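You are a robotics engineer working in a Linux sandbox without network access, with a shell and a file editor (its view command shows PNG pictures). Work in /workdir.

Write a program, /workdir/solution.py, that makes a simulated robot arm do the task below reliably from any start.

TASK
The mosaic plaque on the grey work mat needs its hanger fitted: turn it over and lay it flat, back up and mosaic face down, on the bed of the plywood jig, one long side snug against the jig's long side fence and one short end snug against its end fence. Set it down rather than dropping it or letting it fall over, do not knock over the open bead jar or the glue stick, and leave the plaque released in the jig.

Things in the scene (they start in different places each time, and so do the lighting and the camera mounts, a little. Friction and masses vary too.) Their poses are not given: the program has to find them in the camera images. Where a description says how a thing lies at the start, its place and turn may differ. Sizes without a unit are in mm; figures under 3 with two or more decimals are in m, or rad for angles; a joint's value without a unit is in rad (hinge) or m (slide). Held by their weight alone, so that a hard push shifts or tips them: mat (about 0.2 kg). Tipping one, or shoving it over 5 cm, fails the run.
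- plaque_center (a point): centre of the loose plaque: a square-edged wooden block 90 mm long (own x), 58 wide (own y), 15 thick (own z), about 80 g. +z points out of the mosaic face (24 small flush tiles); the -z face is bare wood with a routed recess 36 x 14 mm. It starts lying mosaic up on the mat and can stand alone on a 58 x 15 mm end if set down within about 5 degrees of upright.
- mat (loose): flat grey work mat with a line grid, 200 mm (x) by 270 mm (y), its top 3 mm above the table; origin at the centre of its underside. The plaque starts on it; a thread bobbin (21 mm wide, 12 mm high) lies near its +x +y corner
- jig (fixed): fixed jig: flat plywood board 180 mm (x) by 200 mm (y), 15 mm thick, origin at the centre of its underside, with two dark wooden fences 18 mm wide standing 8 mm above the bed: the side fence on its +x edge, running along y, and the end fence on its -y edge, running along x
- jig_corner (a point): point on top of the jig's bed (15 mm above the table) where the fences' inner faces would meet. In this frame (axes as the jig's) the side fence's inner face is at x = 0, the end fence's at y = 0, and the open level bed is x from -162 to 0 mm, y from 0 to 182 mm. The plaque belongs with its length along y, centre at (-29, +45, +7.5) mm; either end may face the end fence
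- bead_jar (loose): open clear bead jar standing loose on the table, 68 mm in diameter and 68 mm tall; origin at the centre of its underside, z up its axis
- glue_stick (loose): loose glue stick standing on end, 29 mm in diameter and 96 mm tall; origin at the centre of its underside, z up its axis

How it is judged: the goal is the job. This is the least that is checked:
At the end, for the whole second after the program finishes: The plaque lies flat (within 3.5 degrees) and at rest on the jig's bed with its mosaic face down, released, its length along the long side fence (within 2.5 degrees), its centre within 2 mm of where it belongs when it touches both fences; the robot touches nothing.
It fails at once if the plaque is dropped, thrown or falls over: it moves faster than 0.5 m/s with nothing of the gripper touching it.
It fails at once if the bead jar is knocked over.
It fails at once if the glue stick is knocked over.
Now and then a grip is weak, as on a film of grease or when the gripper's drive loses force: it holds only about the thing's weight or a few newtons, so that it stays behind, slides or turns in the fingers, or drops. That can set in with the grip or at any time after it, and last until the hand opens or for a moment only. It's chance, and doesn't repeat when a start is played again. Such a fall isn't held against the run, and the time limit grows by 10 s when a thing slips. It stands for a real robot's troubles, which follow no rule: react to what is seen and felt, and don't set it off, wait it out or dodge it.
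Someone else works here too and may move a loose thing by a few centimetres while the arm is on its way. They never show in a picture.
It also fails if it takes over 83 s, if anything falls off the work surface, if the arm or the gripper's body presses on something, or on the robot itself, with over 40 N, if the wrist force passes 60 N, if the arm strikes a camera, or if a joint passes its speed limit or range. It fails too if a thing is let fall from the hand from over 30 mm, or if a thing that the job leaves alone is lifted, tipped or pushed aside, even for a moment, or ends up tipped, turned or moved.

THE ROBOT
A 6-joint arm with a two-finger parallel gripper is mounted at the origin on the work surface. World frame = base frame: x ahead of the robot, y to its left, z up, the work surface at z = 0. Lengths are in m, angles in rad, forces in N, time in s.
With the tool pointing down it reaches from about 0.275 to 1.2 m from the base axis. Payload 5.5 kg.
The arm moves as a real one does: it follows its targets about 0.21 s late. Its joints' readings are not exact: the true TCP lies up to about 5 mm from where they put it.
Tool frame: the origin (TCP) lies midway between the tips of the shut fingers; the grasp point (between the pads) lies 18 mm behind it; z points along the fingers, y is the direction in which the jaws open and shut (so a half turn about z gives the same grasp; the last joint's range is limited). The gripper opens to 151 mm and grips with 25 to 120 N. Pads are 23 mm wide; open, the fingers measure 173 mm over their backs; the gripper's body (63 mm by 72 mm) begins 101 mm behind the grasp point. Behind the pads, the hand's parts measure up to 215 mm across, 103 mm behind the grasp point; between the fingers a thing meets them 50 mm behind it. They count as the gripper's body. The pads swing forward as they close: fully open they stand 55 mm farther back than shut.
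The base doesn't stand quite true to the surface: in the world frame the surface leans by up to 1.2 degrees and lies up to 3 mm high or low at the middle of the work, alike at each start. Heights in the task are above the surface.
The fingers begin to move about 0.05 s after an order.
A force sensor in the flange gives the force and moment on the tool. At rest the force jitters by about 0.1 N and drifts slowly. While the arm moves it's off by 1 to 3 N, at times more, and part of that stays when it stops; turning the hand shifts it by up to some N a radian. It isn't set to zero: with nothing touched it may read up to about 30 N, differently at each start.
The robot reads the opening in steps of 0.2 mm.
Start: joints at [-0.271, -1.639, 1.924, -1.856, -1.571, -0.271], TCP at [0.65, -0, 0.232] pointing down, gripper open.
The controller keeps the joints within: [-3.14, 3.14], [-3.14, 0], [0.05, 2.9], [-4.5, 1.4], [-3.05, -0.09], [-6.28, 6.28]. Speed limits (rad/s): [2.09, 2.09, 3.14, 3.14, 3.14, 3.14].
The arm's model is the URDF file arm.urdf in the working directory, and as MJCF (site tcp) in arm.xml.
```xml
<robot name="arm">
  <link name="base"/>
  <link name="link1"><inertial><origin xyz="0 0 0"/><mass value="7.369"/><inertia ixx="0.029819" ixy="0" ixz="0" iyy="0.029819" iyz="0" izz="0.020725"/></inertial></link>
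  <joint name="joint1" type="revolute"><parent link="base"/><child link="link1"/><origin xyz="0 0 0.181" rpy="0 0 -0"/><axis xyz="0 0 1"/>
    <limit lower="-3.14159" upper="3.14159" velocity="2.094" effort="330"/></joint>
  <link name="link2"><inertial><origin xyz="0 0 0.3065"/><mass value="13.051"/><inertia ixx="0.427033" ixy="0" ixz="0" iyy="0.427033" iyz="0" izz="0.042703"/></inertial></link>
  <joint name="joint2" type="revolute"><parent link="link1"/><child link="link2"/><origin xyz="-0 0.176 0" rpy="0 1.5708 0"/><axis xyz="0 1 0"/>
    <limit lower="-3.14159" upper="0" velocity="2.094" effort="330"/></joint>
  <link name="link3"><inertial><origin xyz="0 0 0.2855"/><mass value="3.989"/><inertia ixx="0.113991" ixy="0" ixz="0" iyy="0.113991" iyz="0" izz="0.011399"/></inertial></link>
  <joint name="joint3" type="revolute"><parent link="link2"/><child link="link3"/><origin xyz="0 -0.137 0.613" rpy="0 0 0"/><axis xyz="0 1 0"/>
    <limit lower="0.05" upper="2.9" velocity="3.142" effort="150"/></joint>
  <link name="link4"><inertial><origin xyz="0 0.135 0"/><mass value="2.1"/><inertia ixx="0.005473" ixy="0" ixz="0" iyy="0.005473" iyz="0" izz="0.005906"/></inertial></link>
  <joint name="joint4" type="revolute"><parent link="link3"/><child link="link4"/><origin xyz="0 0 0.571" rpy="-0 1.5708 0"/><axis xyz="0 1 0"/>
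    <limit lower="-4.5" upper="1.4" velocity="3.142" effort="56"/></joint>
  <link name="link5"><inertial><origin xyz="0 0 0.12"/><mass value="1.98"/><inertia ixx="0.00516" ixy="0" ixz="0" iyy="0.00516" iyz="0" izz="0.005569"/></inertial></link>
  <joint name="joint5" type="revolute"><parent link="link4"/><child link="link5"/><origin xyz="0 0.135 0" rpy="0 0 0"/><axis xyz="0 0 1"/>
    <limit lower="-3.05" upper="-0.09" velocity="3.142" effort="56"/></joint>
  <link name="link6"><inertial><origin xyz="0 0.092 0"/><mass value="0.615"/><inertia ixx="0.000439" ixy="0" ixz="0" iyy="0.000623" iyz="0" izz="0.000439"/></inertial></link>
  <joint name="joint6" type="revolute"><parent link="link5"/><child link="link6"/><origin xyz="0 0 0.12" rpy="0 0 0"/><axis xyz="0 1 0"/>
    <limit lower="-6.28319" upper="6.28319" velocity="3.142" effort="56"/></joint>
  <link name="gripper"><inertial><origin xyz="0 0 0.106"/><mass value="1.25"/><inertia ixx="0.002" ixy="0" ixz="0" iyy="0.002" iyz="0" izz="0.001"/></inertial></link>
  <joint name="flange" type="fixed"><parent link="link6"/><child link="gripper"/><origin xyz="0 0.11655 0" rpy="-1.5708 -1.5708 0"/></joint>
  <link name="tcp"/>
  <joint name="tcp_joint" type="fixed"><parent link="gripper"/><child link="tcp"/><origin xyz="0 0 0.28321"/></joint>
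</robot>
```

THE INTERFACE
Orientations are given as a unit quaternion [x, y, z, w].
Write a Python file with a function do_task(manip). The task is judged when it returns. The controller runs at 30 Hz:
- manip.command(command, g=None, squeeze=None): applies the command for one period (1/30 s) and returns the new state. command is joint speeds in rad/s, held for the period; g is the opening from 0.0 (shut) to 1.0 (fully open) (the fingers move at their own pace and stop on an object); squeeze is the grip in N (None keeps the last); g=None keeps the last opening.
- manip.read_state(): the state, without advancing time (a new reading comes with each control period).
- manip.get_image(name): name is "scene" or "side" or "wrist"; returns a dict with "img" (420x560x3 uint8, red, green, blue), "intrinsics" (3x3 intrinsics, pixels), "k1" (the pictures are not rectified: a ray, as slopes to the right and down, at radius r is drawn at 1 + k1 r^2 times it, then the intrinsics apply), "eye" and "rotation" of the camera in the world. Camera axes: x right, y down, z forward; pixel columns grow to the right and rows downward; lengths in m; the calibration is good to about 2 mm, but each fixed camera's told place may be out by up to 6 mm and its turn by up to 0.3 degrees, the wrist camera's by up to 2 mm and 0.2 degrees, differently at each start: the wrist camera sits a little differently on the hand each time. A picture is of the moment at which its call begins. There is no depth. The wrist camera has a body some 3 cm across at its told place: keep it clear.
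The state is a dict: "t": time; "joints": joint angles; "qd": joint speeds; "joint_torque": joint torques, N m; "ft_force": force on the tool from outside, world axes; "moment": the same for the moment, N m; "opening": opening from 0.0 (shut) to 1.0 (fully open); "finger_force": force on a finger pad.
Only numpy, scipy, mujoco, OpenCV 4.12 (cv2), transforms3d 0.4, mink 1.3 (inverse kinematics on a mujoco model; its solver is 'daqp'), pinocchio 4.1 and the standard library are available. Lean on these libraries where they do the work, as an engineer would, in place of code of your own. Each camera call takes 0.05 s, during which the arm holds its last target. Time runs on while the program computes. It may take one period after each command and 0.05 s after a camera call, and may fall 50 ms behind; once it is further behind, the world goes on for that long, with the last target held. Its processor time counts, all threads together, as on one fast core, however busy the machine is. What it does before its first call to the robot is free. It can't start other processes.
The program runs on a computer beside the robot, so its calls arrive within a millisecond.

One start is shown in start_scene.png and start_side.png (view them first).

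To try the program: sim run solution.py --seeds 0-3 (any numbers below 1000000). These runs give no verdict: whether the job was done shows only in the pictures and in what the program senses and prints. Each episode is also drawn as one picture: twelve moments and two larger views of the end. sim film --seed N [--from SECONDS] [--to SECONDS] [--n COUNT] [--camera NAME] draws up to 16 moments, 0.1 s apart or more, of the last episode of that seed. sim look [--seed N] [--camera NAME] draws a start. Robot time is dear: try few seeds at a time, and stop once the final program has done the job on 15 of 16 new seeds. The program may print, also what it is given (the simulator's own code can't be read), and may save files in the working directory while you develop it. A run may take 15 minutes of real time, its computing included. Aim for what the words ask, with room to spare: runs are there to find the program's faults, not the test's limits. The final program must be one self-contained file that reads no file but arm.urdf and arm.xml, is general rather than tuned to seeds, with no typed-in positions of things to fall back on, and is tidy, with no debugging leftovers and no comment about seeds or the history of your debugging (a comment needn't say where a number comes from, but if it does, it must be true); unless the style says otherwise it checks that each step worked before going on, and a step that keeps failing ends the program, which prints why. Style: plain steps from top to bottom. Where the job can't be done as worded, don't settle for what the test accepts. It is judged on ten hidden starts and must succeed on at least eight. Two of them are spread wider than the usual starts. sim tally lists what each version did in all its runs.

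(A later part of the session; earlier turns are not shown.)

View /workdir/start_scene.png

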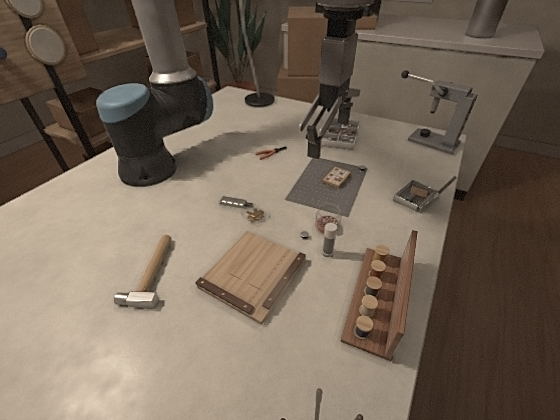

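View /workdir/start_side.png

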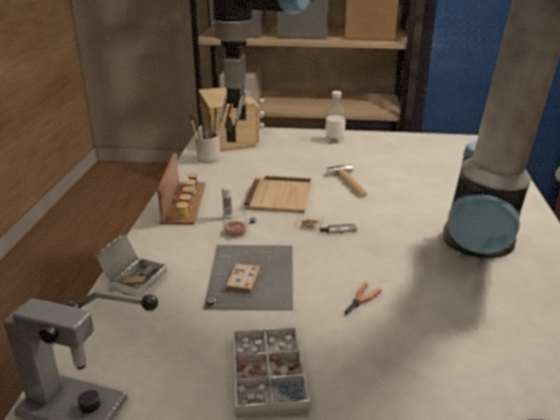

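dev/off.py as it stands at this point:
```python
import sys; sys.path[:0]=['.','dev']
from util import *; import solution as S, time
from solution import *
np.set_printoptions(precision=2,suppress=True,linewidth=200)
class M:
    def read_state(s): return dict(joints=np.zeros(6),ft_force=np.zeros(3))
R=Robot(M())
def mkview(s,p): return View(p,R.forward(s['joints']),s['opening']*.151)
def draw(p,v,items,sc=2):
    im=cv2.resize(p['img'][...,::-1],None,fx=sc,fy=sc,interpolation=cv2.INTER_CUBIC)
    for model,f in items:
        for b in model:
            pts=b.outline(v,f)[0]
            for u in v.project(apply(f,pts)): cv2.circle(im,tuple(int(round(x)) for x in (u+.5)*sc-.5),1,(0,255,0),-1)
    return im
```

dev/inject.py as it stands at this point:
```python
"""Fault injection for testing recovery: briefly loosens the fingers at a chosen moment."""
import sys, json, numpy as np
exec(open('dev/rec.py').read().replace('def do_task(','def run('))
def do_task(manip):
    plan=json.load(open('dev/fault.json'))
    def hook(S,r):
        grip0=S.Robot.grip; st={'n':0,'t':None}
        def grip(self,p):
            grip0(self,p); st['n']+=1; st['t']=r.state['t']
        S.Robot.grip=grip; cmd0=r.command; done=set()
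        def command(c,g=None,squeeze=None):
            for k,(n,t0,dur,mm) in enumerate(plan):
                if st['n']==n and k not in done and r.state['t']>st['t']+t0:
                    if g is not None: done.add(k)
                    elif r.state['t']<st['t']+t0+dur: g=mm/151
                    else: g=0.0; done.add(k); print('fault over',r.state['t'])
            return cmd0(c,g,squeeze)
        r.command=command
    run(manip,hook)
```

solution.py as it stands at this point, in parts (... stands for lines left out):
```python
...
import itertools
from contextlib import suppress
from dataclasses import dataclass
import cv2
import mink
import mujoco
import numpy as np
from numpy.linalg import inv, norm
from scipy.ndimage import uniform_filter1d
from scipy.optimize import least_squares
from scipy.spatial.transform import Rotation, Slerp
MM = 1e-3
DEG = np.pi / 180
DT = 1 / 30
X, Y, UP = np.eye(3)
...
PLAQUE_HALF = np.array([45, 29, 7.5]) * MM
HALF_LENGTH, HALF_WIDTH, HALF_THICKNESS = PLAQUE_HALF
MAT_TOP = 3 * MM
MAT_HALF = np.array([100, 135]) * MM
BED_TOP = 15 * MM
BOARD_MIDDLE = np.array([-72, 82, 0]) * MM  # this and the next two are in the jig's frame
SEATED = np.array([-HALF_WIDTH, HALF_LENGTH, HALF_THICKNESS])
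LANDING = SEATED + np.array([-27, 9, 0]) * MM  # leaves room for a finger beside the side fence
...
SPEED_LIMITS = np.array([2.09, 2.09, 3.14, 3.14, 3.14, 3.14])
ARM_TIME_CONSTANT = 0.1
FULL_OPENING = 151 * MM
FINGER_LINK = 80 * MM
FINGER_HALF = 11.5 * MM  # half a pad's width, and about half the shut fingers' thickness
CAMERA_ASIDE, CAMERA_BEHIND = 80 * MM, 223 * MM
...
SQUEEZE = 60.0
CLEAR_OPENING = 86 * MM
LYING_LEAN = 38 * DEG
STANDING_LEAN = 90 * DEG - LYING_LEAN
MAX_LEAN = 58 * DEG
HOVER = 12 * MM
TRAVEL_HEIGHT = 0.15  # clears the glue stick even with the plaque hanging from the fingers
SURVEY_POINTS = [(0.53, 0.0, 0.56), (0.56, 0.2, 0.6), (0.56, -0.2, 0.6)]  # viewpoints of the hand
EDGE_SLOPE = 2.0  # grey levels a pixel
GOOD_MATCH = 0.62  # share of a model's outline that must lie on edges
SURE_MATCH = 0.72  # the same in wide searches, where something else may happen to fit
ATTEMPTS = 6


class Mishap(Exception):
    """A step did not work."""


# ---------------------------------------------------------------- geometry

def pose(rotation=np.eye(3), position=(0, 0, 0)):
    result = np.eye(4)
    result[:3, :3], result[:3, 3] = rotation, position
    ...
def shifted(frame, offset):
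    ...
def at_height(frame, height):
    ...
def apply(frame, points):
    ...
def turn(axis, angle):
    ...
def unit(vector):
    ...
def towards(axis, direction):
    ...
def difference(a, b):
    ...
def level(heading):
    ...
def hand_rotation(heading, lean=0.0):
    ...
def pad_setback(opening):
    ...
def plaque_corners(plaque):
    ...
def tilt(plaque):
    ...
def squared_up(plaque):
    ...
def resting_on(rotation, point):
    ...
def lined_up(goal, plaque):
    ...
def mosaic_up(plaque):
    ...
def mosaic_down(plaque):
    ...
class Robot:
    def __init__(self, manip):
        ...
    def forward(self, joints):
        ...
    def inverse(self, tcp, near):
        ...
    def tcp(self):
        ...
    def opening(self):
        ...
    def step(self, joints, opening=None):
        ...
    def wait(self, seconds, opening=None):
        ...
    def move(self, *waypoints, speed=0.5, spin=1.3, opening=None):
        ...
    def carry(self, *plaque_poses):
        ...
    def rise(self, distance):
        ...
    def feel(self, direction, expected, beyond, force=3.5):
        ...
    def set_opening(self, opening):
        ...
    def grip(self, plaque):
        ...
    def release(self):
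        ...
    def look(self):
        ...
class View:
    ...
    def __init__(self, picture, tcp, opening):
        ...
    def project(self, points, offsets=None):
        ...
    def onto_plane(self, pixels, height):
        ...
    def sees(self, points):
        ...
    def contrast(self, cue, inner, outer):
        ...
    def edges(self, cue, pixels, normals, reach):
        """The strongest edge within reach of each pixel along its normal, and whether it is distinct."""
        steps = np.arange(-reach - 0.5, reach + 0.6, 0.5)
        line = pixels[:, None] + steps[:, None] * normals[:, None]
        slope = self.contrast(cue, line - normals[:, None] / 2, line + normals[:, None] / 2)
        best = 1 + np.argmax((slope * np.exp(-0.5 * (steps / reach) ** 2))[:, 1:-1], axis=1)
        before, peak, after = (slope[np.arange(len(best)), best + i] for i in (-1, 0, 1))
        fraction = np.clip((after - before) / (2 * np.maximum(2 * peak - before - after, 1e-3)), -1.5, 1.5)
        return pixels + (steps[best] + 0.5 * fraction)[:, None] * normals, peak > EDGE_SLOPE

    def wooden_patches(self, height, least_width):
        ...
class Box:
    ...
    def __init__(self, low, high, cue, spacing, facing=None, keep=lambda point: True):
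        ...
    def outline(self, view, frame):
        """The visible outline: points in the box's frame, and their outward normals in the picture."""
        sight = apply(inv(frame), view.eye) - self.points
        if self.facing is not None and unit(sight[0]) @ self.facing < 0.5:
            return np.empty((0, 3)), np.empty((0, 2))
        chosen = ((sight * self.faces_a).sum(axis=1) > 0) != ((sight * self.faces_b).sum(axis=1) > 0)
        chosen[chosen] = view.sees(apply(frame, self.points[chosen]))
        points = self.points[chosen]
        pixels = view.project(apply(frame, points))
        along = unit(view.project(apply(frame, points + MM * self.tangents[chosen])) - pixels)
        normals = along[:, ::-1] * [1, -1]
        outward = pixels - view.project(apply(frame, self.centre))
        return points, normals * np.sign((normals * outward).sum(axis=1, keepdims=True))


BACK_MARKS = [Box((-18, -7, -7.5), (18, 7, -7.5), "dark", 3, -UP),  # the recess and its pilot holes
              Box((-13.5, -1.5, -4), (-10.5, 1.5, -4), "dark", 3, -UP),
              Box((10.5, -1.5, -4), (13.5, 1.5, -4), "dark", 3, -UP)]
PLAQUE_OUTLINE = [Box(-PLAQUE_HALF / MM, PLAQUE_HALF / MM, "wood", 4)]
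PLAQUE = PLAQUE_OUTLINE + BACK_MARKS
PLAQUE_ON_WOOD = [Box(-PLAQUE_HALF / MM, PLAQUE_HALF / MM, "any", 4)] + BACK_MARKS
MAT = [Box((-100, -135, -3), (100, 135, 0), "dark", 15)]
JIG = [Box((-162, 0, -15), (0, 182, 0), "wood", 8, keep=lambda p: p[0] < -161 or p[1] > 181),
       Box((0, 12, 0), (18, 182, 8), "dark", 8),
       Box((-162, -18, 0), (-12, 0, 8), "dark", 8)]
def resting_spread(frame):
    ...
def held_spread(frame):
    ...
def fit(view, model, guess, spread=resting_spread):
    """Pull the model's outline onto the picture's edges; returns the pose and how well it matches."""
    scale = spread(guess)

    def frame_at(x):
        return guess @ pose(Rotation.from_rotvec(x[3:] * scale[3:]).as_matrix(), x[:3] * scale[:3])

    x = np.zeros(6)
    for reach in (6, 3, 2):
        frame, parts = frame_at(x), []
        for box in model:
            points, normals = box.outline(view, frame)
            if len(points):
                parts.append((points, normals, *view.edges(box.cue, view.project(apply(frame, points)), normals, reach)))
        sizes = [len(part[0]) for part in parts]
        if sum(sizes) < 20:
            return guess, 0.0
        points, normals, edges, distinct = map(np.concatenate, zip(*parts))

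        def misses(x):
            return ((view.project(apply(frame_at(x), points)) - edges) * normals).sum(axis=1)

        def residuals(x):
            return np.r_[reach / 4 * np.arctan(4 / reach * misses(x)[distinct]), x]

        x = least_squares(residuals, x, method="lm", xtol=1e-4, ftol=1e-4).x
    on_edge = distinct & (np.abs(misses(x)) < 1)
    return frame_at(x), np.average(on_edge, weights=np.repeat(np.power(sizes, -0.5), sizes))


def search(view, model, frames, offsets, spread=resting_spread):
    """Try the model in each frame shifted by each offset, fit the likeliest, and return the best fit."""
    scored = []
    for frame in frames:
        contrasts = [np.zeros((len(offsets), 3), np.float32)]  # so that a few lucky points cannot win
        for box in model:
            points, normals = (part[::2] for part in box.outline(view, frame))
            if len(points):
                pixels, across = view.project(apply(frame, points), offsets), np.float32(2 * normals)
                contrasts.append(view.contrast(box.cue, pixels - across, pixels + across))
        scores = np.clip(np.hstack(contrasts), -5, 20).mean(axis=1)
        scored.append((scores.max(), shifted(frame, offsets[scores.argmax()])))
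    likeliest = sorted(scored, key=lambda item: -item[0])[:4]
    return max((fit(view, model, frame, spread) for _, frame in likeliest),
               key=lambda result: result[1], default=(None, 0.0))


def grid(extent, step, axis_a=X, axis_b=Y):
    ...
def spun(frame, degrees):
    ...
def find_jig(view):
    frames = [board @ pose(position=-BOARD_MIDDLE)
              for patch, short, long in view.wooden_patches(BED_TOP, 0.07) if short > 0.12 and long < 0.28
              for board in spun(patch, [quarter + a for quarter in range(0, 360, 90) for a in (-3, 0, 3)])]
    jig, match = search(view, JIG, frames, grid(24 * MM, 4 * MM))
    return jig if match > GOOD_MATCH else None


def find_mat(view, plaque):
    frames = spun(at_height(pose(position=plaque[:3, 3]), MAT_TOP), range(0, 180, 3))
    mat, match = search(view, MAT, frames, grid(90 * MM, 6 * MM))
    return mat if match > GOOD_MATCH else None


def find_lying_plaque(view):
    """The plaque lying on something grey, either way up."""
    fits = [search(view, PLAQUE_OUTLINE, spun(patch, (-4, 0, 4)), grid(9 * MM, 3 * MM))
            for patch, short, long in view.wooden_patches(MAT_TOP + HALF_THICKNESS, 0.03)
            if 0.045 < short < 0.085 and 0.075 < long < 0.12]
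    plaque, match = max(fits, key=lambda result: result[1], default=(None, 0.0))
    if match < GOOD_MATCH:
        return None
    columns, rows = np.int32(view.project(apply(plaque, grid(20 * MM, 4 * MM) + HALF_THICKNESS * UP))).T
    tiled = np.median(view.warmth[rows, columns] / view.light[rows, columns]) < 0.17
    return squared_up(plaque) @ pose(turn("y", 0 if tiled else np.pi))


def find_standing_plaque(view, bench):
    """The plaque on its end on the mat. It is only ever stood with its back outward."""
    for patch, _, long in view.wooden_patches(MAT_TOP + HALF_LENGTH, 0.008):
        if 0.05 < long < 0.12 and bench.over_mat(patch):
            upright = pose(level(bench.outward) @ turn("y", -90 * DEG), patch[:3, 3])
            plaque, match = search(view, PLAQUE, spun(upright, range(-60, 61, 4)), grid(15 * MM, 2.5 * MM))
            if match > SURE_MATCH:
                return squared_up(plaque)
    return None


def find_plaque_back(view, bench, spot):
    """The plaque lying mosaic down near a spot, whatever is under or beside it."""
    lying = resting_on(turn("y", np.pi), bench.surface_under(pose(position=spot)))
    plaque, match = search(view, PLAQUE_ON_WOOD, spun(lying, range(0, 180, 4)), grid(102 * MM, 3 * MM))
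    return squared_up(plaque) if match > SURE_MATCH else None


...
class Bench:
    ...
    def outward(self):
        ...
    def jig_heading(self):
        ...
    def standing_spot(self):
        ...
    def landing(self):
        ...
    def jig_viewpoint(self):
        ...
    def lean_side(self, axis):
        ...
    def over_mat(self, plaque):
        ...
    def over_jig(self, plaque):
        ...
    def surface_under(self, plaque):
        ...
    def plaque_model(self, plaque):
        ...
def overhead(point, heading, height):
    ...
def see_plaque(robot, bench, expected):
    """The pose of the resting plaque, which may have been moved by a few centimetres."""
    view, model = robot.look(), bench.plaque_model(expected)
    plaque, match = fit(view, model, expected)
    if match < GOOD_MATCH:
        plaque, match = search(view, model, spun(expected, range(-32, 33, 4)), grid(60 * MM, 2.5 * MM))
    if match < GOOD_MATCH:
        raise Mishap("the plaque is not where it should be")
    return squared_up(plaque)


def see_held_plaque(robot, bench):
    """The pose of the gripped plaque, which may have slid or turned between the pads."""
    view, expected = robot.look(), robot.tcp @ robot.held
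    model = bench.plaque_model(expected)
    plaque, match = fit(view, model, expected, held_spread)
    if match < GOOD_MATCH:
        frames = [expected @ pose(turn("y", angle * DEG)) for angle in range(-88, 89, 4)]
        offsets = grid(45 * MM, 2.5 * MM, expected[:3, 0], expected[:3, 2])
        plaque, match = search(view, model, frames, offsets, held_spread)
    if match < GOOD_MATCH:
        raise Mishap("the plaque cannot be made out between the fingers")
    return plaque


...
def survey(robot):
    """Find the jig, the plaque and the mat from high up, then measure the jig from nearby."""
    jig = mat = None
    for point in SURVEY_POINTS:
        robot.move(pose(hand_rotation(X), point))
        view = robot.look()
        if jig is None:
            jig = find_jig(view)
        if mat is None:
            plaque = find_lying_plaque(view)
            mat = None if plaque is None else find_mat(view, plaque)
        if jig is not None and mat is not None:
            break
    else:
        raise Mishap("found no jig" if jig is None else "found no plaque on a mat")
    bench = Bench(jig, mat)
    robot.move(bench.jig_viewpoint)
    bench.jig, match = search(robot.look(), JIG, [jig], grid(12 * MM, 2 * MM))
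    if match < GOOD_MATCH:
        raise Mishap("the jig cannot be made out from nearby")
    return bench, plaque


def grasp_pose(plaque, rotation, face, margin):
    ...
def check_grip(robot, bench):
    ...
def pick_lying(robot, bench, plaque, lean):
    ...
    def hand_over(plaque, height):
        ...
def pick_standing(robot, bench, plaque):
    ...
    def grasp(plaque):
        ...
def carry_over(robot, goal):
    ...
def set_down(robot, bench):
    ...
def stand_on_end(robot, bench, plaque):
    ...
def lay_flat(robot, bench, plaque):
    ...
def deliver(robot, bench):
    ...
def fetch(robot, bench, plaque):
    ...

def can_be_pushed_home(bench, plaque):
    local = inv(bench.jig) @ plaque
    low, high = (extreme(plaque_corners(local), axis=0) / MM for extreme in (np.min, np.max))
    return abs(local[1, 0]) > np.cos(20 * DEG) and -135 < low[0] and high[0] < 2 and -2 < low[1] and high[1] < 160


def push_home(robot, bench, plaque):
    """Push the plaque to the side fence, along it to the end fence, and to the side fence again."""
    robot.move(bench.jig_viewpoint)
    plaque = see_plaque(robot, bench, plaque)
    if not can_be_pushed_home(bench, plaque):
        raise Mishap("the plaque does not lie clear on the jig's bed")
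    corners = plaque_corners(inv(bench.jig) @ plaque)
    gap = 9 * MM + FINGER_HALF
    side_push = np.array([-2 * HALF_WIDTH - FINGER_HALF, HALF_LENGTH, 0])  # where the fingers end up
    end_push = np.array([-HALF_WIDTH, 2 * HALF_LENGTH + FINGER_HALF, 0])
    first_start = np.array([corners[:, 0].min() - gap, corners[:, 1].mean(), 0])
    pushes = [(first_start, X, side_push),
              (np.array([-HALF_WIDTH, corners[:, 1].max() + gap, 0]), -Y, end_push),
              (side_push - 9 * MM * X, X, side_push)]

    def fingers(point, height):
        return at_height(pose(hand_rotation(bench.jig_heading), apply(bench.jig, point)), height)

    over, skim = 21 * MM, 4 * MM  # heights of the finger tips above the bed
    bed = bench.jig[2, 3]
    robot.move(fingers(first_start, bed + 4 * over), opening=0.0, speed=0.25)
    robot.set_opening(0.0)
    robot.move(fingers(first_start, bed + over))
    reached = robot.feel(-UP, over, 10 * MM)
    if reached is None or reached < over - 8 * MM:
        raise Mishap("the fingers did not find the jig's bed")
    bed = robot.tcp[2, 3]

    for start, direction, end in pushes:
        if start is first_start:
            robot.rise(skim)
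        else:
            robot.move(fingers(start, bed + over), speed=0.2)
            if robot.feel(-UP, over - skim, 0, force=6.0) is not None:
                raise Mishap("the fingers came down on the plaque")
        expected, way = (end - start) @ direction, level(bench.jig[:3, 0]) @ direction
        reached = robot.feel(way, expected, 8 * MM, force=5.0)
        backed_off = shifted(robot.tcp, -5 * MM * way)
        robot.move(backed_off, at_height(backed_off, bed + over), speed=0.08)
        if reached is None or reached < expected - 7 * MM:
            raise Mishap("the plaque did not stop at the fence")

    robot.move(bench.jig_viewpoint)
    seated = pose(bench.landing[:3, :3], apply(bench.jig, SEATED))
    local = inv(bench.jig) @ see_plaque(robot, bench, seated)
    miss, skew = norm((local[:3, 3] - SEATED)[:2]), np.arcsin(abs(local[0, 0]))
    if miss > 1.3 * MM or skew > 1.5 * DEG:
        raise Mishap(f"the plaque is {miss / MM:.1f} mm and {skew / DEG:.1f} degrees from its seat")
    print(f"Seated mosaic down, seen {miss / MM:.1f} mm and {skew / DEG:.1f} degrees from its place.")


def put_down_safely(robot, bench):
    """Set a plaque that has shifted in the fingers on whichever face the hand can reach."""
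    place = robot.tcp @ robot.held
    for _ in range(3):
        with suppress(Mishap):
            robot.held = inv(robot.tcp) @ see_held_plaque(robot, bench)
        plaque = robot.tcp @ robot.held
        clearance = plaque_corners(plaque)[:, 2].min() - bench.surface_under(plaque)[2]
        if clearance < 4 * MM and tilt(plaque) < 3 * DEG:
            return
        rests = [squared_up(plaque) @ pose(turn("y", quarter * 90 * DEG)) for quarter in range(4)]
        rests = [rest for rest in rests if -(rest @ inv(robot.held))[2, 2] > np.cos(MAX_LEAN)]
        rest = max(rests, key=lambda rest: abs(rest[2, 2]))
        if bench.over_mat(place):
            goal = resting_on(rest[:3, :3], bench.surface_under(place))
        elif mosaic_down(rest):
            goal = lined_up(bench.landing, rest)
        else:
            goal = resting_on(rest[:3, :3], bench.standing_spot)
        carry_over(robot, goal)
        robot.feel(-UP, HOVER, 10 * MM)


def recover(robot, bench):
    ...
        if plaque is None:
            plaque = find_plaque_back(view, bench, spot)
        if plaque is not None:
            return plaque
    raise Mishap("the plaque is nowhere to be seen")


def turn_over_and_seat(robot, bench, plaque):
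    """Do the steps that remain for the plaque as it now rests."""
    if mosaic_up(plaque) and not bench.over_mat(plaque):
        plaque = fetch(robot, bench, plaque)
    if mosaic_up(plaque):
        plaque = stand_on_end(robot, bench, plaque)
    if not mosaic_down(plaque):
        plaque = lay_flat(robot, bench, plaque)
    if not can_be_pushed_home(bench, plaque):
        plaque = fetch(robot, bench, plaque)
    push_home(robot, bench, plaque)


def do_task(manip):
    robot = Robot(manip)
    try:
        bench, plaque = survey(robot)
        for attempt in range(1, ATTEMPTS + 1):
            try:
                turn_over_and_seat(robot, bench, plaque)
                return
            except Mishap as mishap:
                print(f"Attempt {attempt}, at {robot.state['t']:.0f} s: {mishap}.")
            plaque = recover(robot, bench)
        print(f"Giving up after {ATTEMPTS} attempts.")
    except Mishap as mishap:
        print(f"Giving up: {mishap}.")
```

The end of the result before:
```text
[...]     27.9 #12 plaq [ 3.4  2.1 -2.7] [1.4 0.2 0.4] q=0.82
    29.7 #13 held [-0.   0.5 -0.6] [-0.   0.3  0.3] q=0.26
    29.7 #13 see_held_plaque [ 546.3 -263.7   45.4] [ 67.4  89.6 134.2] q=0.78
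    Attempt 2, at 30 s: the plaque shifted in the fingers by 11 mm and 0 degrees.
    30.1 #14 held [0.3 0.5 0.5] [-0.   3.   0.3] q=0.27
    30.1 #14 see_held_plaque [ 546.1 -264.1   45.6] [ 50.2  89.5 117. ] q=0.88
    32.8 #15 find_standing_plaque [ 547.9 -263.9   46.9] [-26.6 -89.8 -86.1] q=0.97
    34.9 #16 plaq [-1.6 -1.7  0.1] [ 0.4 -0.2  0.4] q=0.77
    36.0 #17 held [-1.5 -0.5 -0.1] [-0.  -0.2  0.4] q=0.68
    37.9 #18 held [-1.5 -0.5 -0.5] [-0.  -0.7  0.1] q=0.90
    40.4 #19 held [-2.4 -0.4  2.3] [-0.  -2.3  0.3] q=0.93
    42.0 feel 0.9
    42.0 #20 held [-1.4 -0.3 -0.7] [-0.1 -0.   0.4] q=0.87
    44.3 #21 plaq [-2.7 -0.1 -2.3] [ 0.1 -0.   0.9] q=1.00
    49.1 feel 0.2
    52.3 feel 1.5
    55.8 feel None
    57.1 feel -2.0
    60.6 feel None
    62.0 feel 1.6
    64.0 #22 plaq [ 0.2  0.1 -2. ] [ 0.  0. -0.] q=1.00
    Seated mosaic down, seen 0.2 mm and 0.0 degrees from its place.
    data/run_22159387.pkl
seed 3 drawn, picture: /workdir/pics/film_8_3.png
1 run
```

```bash
cd /workdir; cat >> dev/off.py <<'E'
def diag(p,v,model,f,sc=4,half=110):
    im=cv2.resize(p['img'][...,::-1],None,fx=sc,fy=sc,interpolation=cv2.INTER_CUBIC); al=[]
    for b in model:
        pts,nr=b.outline(v,f)
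        if not len(pts): continue
        px=v.project(apply(f,pts)); e,d=v.edges(b.cue,px,nr,2); al.append(px)
        for u,ee,dd in zip(px,e,d):
            cv2.circle(im,tuple(int(round(x)) for x in (u+.5)*sc-.5),2,(0,255,0) if dd and norm(u-ee)<1 else (0,0,255) if dd else (255,0,0),-1)
    c=np.vstack(al); c=(c.min(0)+c.max(0))/2
    return cv2.getRectSubPix(im,(2*half*sc,2*half*sc),tuple(map(float,c*sc)))
E
python3 - <<'E'
import sys; sys.path[:0]=['dev']
from off import *
ims=[]
for f,sel in (('22159387',((1,JIG),(5,PLAQUE_OUTLINE),(16,PLAQUE),(17,PLAQUE))),('22125942',((10,PLAQUE),(8,PLAQUE)))):
  log,pics,fits=pickle.load(open(f'data/run_{f}.pkl','rb'))
  for i,M_ in sel:
    n,s,p=pics[i]; v=mkview(s,p); fr=max([x for x in fits if x[0]==i],key=lambda x:x[4])[3]
    ims.append(cv2.resize(diag(p,v,M_,fr),(700,700),interpolation=cv2.INTER_AREA))
mont(ims,3,'data/m.png')
E
```

View /workdir/data/m.png

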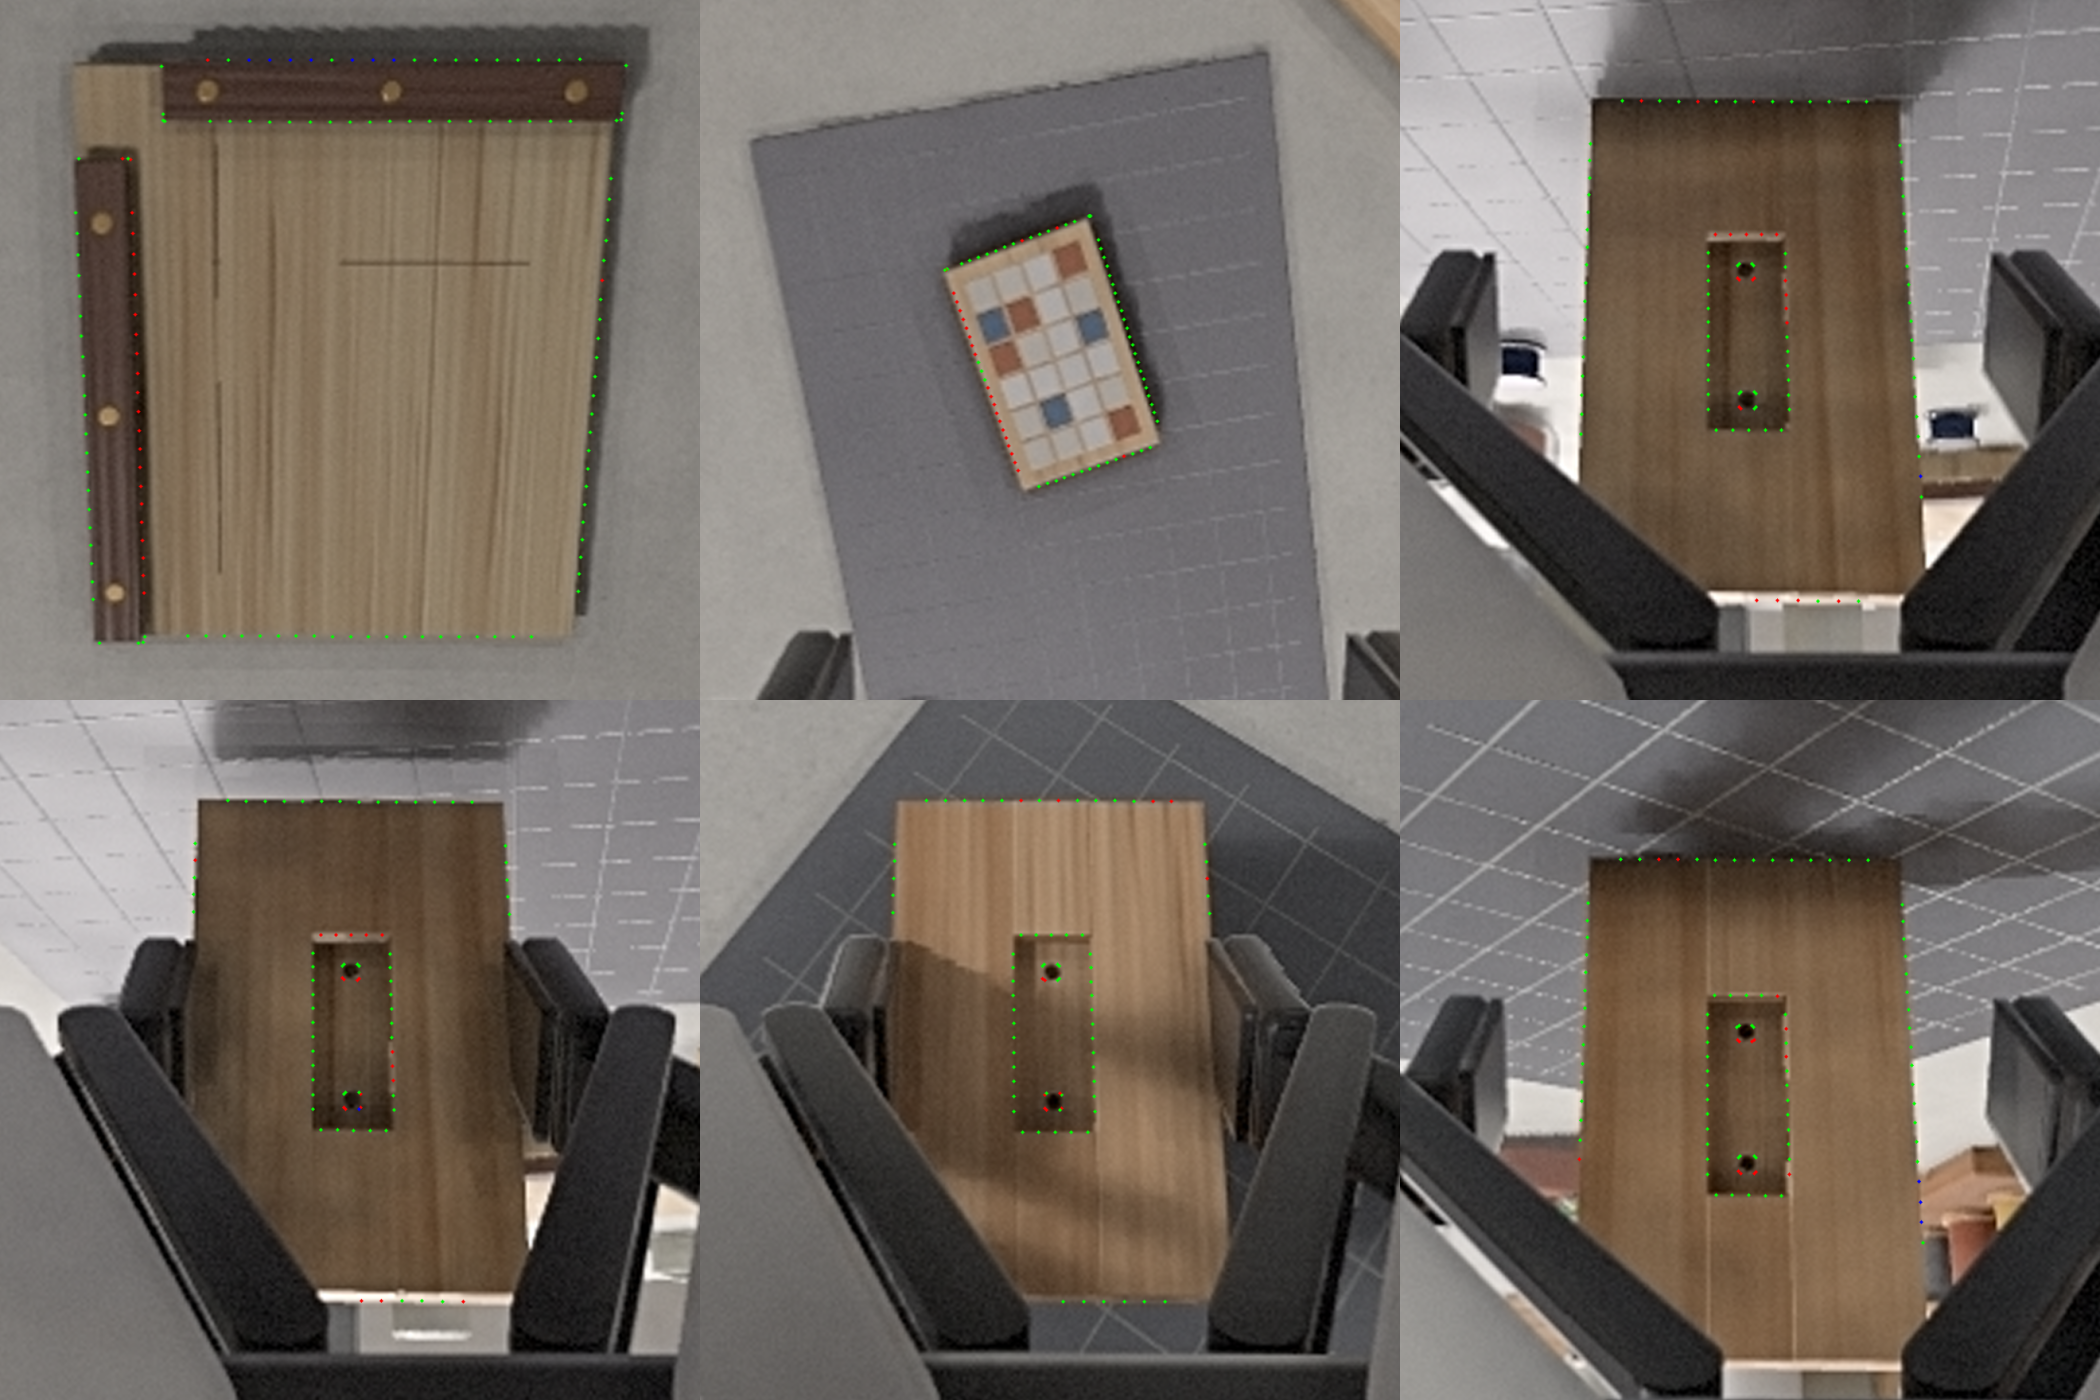

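```bash
cd /workdir; sed -i 's/on_edge = distinct & (np.abs(misses(x)) < 1)/on_edge = distinct \& (np.abs(misses(x)) < EDGE_TOLERANCE)/; s/^GOOD_MATCH = /EDGE_TOLERANCE = 1.0  # pixels\nGOOD_MATCH = /' solution.py
cat > dev/tune.py <<'E'
import sys; sys.path[:0]=['dev']
from off import *
rng=np.random.default_rng(0); cases=[]
for f in ('22112870','22126451','22125942','22159387'):
  log,pics,fits=pickle.load(open(f'data/run_{f}.pkl','rb')); jig=[x for x in fits if x[0]==0][0][3]
  for i,who,g,fr,q in fits:
    if who.startswith('see') and q>.6:
        n,s,p=pics[i]; v=mkview(s,p); back=(v.eye-fr[:3,3])@fr[:3,2]<0
        wood=norm(fr[:2,3]-jig[:2,3])<.13
        cases.append((v,fr,back,wood,held_spread if 'held' in who else resting_spread))
def model(wood,z,h):
    return [(PLAQUE_ON_WOOD if wood else PLAQUE)[0],BACK_MARKS[0]]+[Box((c-h,-h,z),(c+h,h,z),'dark',3,-UP) for c in (-12,12)]
for z,h in ((-4,1.5),(-4,1.3),(-5,1.3),(-3,1.3),(-4.5,1.4)):
    q=[fit(v,model(w,z,h),fr,sp)[1] for v,fr,b,w,sp in cases if b]; print(z,h,np.mean(q).round(3),np.min(q).round(2))
for tol in (1,1.3,1.6):
    S.EDGE_TOLERANCE=tol; out={}
    for v,fr,b,w,sp in cases:
        m=model(w,-4.5,1.4); k=(bool(b),bool(w)); o=out.setdefault(k,([],[]))
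        o[0].append(fit(v,m,fr,sp)[1])
        for _ in range(6):
            a=rng.uniform(0,6.3); d=rng.uniform(.008,.03)
            if sp is held_spread: g=fr@pose(turn('y',rng.normal()*.3),(d*np.cos(a),0,d*np.sin(a)))
            else: g=shifted(fr,d*np.array([np.cos(a),np.sin(a),0]))
            f2,q=fit(v,m,g,sp); dd,aa=difference(f2,fr)
            if dd>.005 or aa>.09: o[1].append(q)
    for k,(t,f) in out.items(): print(tol,'back,wood',k,'true',np.sort(t)[:4],'false',np.sort(f)[-6:],len(f))
E
python3 dev/tune.py
```

```text
-4 1.5 0.898 0.73
-4 1.3 0.943 0.82
-5 1.3 0.945 0.85
-3 1.3 0.924 0.77
-4.5 1.4 0.927 0.79
1 back,wood (False, False) true [0.88 0.9  0.9  0.9 ] false [0.7  0.72 0.73 0.73 0.8  1.  ] 156
1 back,wood (True, False) true [0.79 0.79 0.83 0.86] false [0.5  0.51 0.54 0.54 0.55 0.57] 58
1 back,wood (True, True) true [0.92 0.93 0.94 0.95] false [0.58 0.59 0.61 0.62 0.62 0.66] 89
1.3 back,wood (False, False) true [0.96 0.96 0.96 0.97] false [0.69 0.7  0.72 0.74 0.76 0.84] 149
1.3 back,wood (True, False) true [0.89 0.9  0.92 0.92] false [0.46 0.47 0.55 0.58 0.62 0.62] 59
1.3 back,wood (True, True) true [0.96 0.97 0.98 0.98] false [0.63 0.63 0.64 0.64 0.66 0.74] 92
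1.6 back,wood (False, False) true [0.96 0.98 0.99 0.99] false [0.79 0.79 0.81 0.82 0.84 0.86] 144
1.6 back,wood (True, False) true [0.92 0.92 0.93 0.95] false [0.55 0.55 0.56 0.56 0.58 0.6 ] 59
1.6 back,wood (True, True) true [0.98 0.99 0.99 0.99] false [0.69 0.69 0.72 0.72 0.73 0.77] 84
```

```bash
cd /workdir; python3 - <<'E'
s=open('solution.py').read()
def rep(a,b,n=1):
    global s
    assert s.count(a)==n,(a,s.count(a))
    s=s.replace(a,b)
def between(a,b,new):
    global s
    i=s.index(a); j=s.index(b,i); s=s[:i]+new+s[j:]
between("EDGE_TOLERANCE = ","ATTEMPTS = 6",'''EDGE_TOLERANCE = 1.3  # pixels
# Share of a model's outline that must lie on edges:
SURE_MATCH = 0.88  # to look no further
GOOD_MATCH = 0.77  # to accept the best that a search has found
FAIR_MATCH = 0.6  # to accept a thing that nothing else on the bench resembles
''')
rep('Box((-13.5, -1.5, -4), (-10.5, 1.5, -4)','Box((-13.3, -1.3, -4.5), (-10.7, 1.3, -4.5)')
rep('Box((10.5, -1.5, -4), (13.5, 1.5, -4)','Box((10.7, -1.3, -4.5), (13.3, 1.3, -4.5)')
rep("jig if match > GOOD_MATCH","jig if match > FAIR_MATCH")
rep("mat if match > GOOD_MATCH","mat if match > FAIR_MATCH")
rep("            if match > SURE_MATCH:","            if match > GOOD_MATCH:")
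rep("squared_up(plaque) if match > SURE_MATCH","squared_up(plaque) if match > GOOD_MATCH")
rep('''    plaque, match = max(fits, key=lambda result: result[1], default=(None, 0.0))
    if match < GOOD_MATCH:''','''    plaque, match = best(fits)
    if match < FAIR_MATCH:''')
rep('''    return max((fit(view, model, frame, spread) for _, frame in likeliest),
               key=lambda result: result[1], default=(None, 0.0))
''','''    return best([fit(view, model, frame, spread) for _, frame in likeliest])


def best(fits):
    return max(fits, key=lambda result: result[1], default=(None, 0.0))
''')
rep('''    if match < GOOD_MATCH:
        plaque, match = search(view, model, spun(expected, range(-32, 33, 4)), grid(60 * MM, 2.5 * MM))
''','''    if match < SURE_MATCH:
        frames, offsets = spun(expected, range(-32, 33, 4)), grid(60 * MM, 2.5 * MM)
        plaque, match = best([(plaque, match), search(view, model, frames, offsets)])
''')
rep('''    if match < GOOD_MATCH:
        frames = [expected @''','''    if match < SURE_MATCH:
        frames = [expected @''')
rep("plaque, match = search(view, model, frames, offsets, held_spread)","plaque, match = best([(plaque, match), search(view, model, frames, offsets, held_spread)])")
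rep('''    if match < GOOD_MATCH:
        raise Mishap("the jig cannot''','''    if match < FAIR_MATCH:
        raise Mishap("the jig cannot''')
rep("        best = 1 + np.argmax(","        index = 1 + np.argmax(")
rep("slope[np.arange(len(best)), best + i]","slope[np.arange(len(index)), index + i]")
rep("steps[best]","steps[index]")
between("def push_home(","    corners = plaque_corners(inv(bench.jig) @ plaque)",'''def push_home(robot, bench, plaque):
    """Push the plaque to the side fence, along it to the end fence, and to the side fence again."""
    if not can_be_pushed_home(bench, plaque):
        raise Mishap("the plaque does not lie clear on the jig's bed")
''')
between('''    robot.move(bench.jig_viewpoint)
    seated =''',"def put_down_safely",'''
def seat(robot, bench, plaque):
    """Push the plaque into the corner and look at the result; push once more if it is off."""
    robot.move(bench.jig_viewpoint)
    plaque = see_plaque(robot, bench, plaque)
    for _ in range(2):
        push_home(robot, bench, plaque)
        robot.move(bench.jig_viewpoint)
        plaque = see_plaque(robot, bench, pose(bench.landing[:3, :3], apply(bench.jig, SEATED)))
        local = inv(bench.jig) @ plaque
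        miss, skew = norm((local[:3, 3] - SEATED)[:2]), np.arcsin(abs(local[0, 0]))
        print(f"The plaque is seen {miss / MM:.1f} mm and {skew / DEG:.1f} degrees from its seat.")
        if miss < 1.5 * MM and skew < 1.5 * DEG:
            return
    raise Failure("pushing does not bring the plaque into its seat")


''')
rep("    push_home(robot, bench, plaque)\n\n\ndef do_task","    seat(robot, bench, plaque)\n\n\ndef do_task")
rep('''class Mishap(Exception):
    """A step did not work."""
''','''class Failure(Exception):
    """The job cannot go on."""


class Mishap(Failure):
    """A step did not work, but may on another attempt."""
''')
between("                turn_over_and_seat(robot, bench, plaque)\n","NOTHING" if 0 else '        print(f"Giving up: {mishap}.")','''                turn_over_and_seat(robot, bench, plaque)
                print("Done.")
                return
            except Mishap as mishap:
                print(f"Attempt {attempt}, at {robot.state['t']:.0f} s: {mishap}.")
            plaque = recover(robot, bench)
        raise Failure(f"{ATTEMPTS} attempts went wrong")
    except Failure as failure:
''')
rep('Giving up: {mishap}','Giving up: {failure}')
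open('solution.py','w').write(s)
E
echo '[[2,4.3,0.3,62]]' > dev/fault.json; sim run dev/inject.py --seeds 7
echo '[[1,1.9,0.06,59.5],[3,5.6,0.3,62]]' > dev/fault.json; sim run dev/inject.py --seeds 8
```

```text
seed 7: ran (62.97 s, 0.68 s of it while the program computed)
  peaks (forces smoothed over 0.04 s; joint_speed as a share of its limit): {'wrist_N': 21.52, 'joint_speed': 0.55}
  printed:
    1.3 #0 find_jig [481.9 206.5  16.5] [ 0.4  0.2 -3.8] q=0.90
    1.3 #0 find_lying_plaque [ 553.6 -263.1   13.8] [ 0.1  0.1 64.4] q=0.93
    1.3 #0 find_mat [ 575.  -290.7    3.1] [ -0.2  -0.  162. ] q=1.00
    3.5 #1 survey [482.  208.6  17.9] [ 0.6  0.1 -3.9] q=1.00
    5.3 #2 plaq [0.1 0.1 0.8] [ 0.   0.1 -0.4] q=1.00
    6.6 #3 plaq [-0.9  0.8 -5.4] [0.1 0.2 0.1] q=1.00
    9.4 feel 1.2
    11.2 #4 held [ 0.2 -0.3 -0.5] [ 0.  -0.3  0.1] q=1.00
    13.1 #5 held [-0.1 -0.4 -0.1] [-0.1 -0.   0. ] q=0.98
    14.4 feel -0.8
    14.4 #6 held [ 0.3 -0.5 -0.5] [ 0.  -0.2  0.1] q=1.00
    14.7 #7 plaq [ 0.3 -0.1  0.7] [ 0.4 -0.2  0.1] q=0.99
    17.2 #8 plaq [ 2.1  1.5 -3. ] [ 1.6 -0.1  0.4] q=0.96
    18.9 #9 held [-0.  -0.1  0. ] [-0.1 -1.2  0.3] q=0.98
    20.9 #10 held [ 0.1 -0.2 -0.5] [-0.1  0.8  0.2] q=1.00
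    fault over 22.8333
    Attempt 1, at 23 s: the plaque slipped out of the fingers.
    25.4 #11 find_lying_plaque [463.  136.7  11.8] [ 0.1 -0.  79.5] q=1.00
    26.4 #12 plaq [ 0.7 -0.7 -0.7] [ 0.   0.  -0.4] q=1.00
    27.5 #13 plaq [-0.2 -0.3  2.8] [-0.1 -0.   0.1] q=0.95
    31.1 feel -0.1
    32.8 #14 held [-0.1 -0.6 -0.5] [-0.1 -1.5  0.2] q=1.00
    34.6 #15 held [-3.8 -0.4 12.2] [ 0.  -5.6 -0.3] q=0.92
    Attempt 2, at 35 s: the plaque shifted in the fingers by 13 mm and 6 degrees.
    34.9 #16 held [-3.8 -0.4 12.4] [ 0.  -5.5 -0.3] q=0.89
    38.3 feel 3.5
    38.3 #17 held [ 0.2  0.1 -0.6] [ 0.  -0.8 -0.3] q=0.95
    40.7 #18 find_plaque_back [429.5 263.7  23.3] [ 1.799e+02  1.000e-01 -9.360e+01] q=1.00
    42.1 #19 plaq [ 0.3 -0.1 -3.4] [-0.1  0.   0.5] q=0.99
    46.6 feel -1.3
    49.8 feel 1.6
    53.3 feel None
    54.6 feel -1.4
    58.1 feel None
    59.6 feel 1.6
    61.6 #20 plaq [ 0.1  0.2 -2.2] [-0.  -0.  -0.1] q=0.99
    The plaque is seen 0.2 mm and 0.1 degrees from its seat.
    Done.
    data/run_22184518.pkl
seed 7 drawn, picture: /workdir/pics/film_9_7.png
1 run
seed 8: ran (50.24 s, 0.36 s of it while the program computed)
  peaks (forces smoothed over 0.04 s; joint_speed as a share of its limit): {'wrist_N': 19.25, 'joint_speed': 0.55}
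  printed:
    1.3 #0 find_jig [506.2 215.3  17.2] [ 0.1  0.1 -3.8] q=0.89
    1.3 #0 find_lying_plaque [ 474.3 -296.6   12.5] [-0.1  0.  72. ] q=0.74
    1.3 #0 find_mat [ 480.4 -279.1    4.3] [-1.000e-01 -2.000e-01  1.731e+02] q=1.00
    3.5 #1 survey [503.5 217.7  18.9] [ 0.3  0.1 -3.9] q=0.99
    5.3 #2 plaq [1.6 1.4 3.3] [0.  0.  0.4] q=0.99
    6.7 #3 plaq [-1.   1.2 -6. ] [0.2 0.2 0.2] q=0.81
    6.7 #3 see_plaque [ 472.  -295.2    9.7] [ 0.2  0.3 72.5] q=1.00
    9.5 feel 1.5
    11.3 #4 held [ 0.5 -0.1 -0.6] [ 0.1 -0.  -0. ] q=1.00
    fault over 12.55
    13.2 #5 held [ 8.3  0.7 -3.7] [-0.2 -2.7  0. ] q=0.92
    Attempt 1, at 13 s: the plaque shifted in the fingers by 9 mm and 3 degrees.
    13.6 #6 held [ 8.   0.7 -3.5] [-0.2 -2.9  0.1] q=0.88
    13.6 #6 see_held_plaque [ 460.4 -312.1   51. ] [ 0.5 87.2 60.6] q=0.90
    16.3 #7 find_standing_plaque [ 463.6 -310.2   49.2] [176.3 -88.8  64.4] q=0.96
    18.5 #8 plaq [-3.  -0.9 -2.1] [ 0.6 -0.1  0.6] q=0.96
    20.2 #9 held [-0.6 -0.   0.4] [ 0.  -1.1  0.4] q=0.96
    22.2 #10 held [-0.6 -0.  -0. ] [-0.1 -1.3  0.4] q=0.97
    25.1 #11 held [-0.1  0.1 -1.6] [0.  0.3 0.5] q=0.97
    26.7 feel 1.4
    26.7 #12 held [-1.4 -0.1  2. ] [ 0.  -2.1  0.4] q=0.99
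    29.0 #13 plaq [-1.5 -0.2 -3. ] [-0.   0.   0.9] q=1.00
    33.7 feel -0.3
    37.0 feel 1.6
    40.5 feel None
    41.9 feel -1.0
    45.4 feel None
    46.9 feel 1.7
    48.9 #14 plaq [-0.6 -0.3 -2.4] [-0.1 -0.1  0.2] q=1.00
    The plaque is seen 0.7 mm and 0.2 degrees from its seat.
    Done.
    data/run_22194894.pkl
seed 8 drawn, picture: /workdir/pics/film_10_8.png
1 run
```

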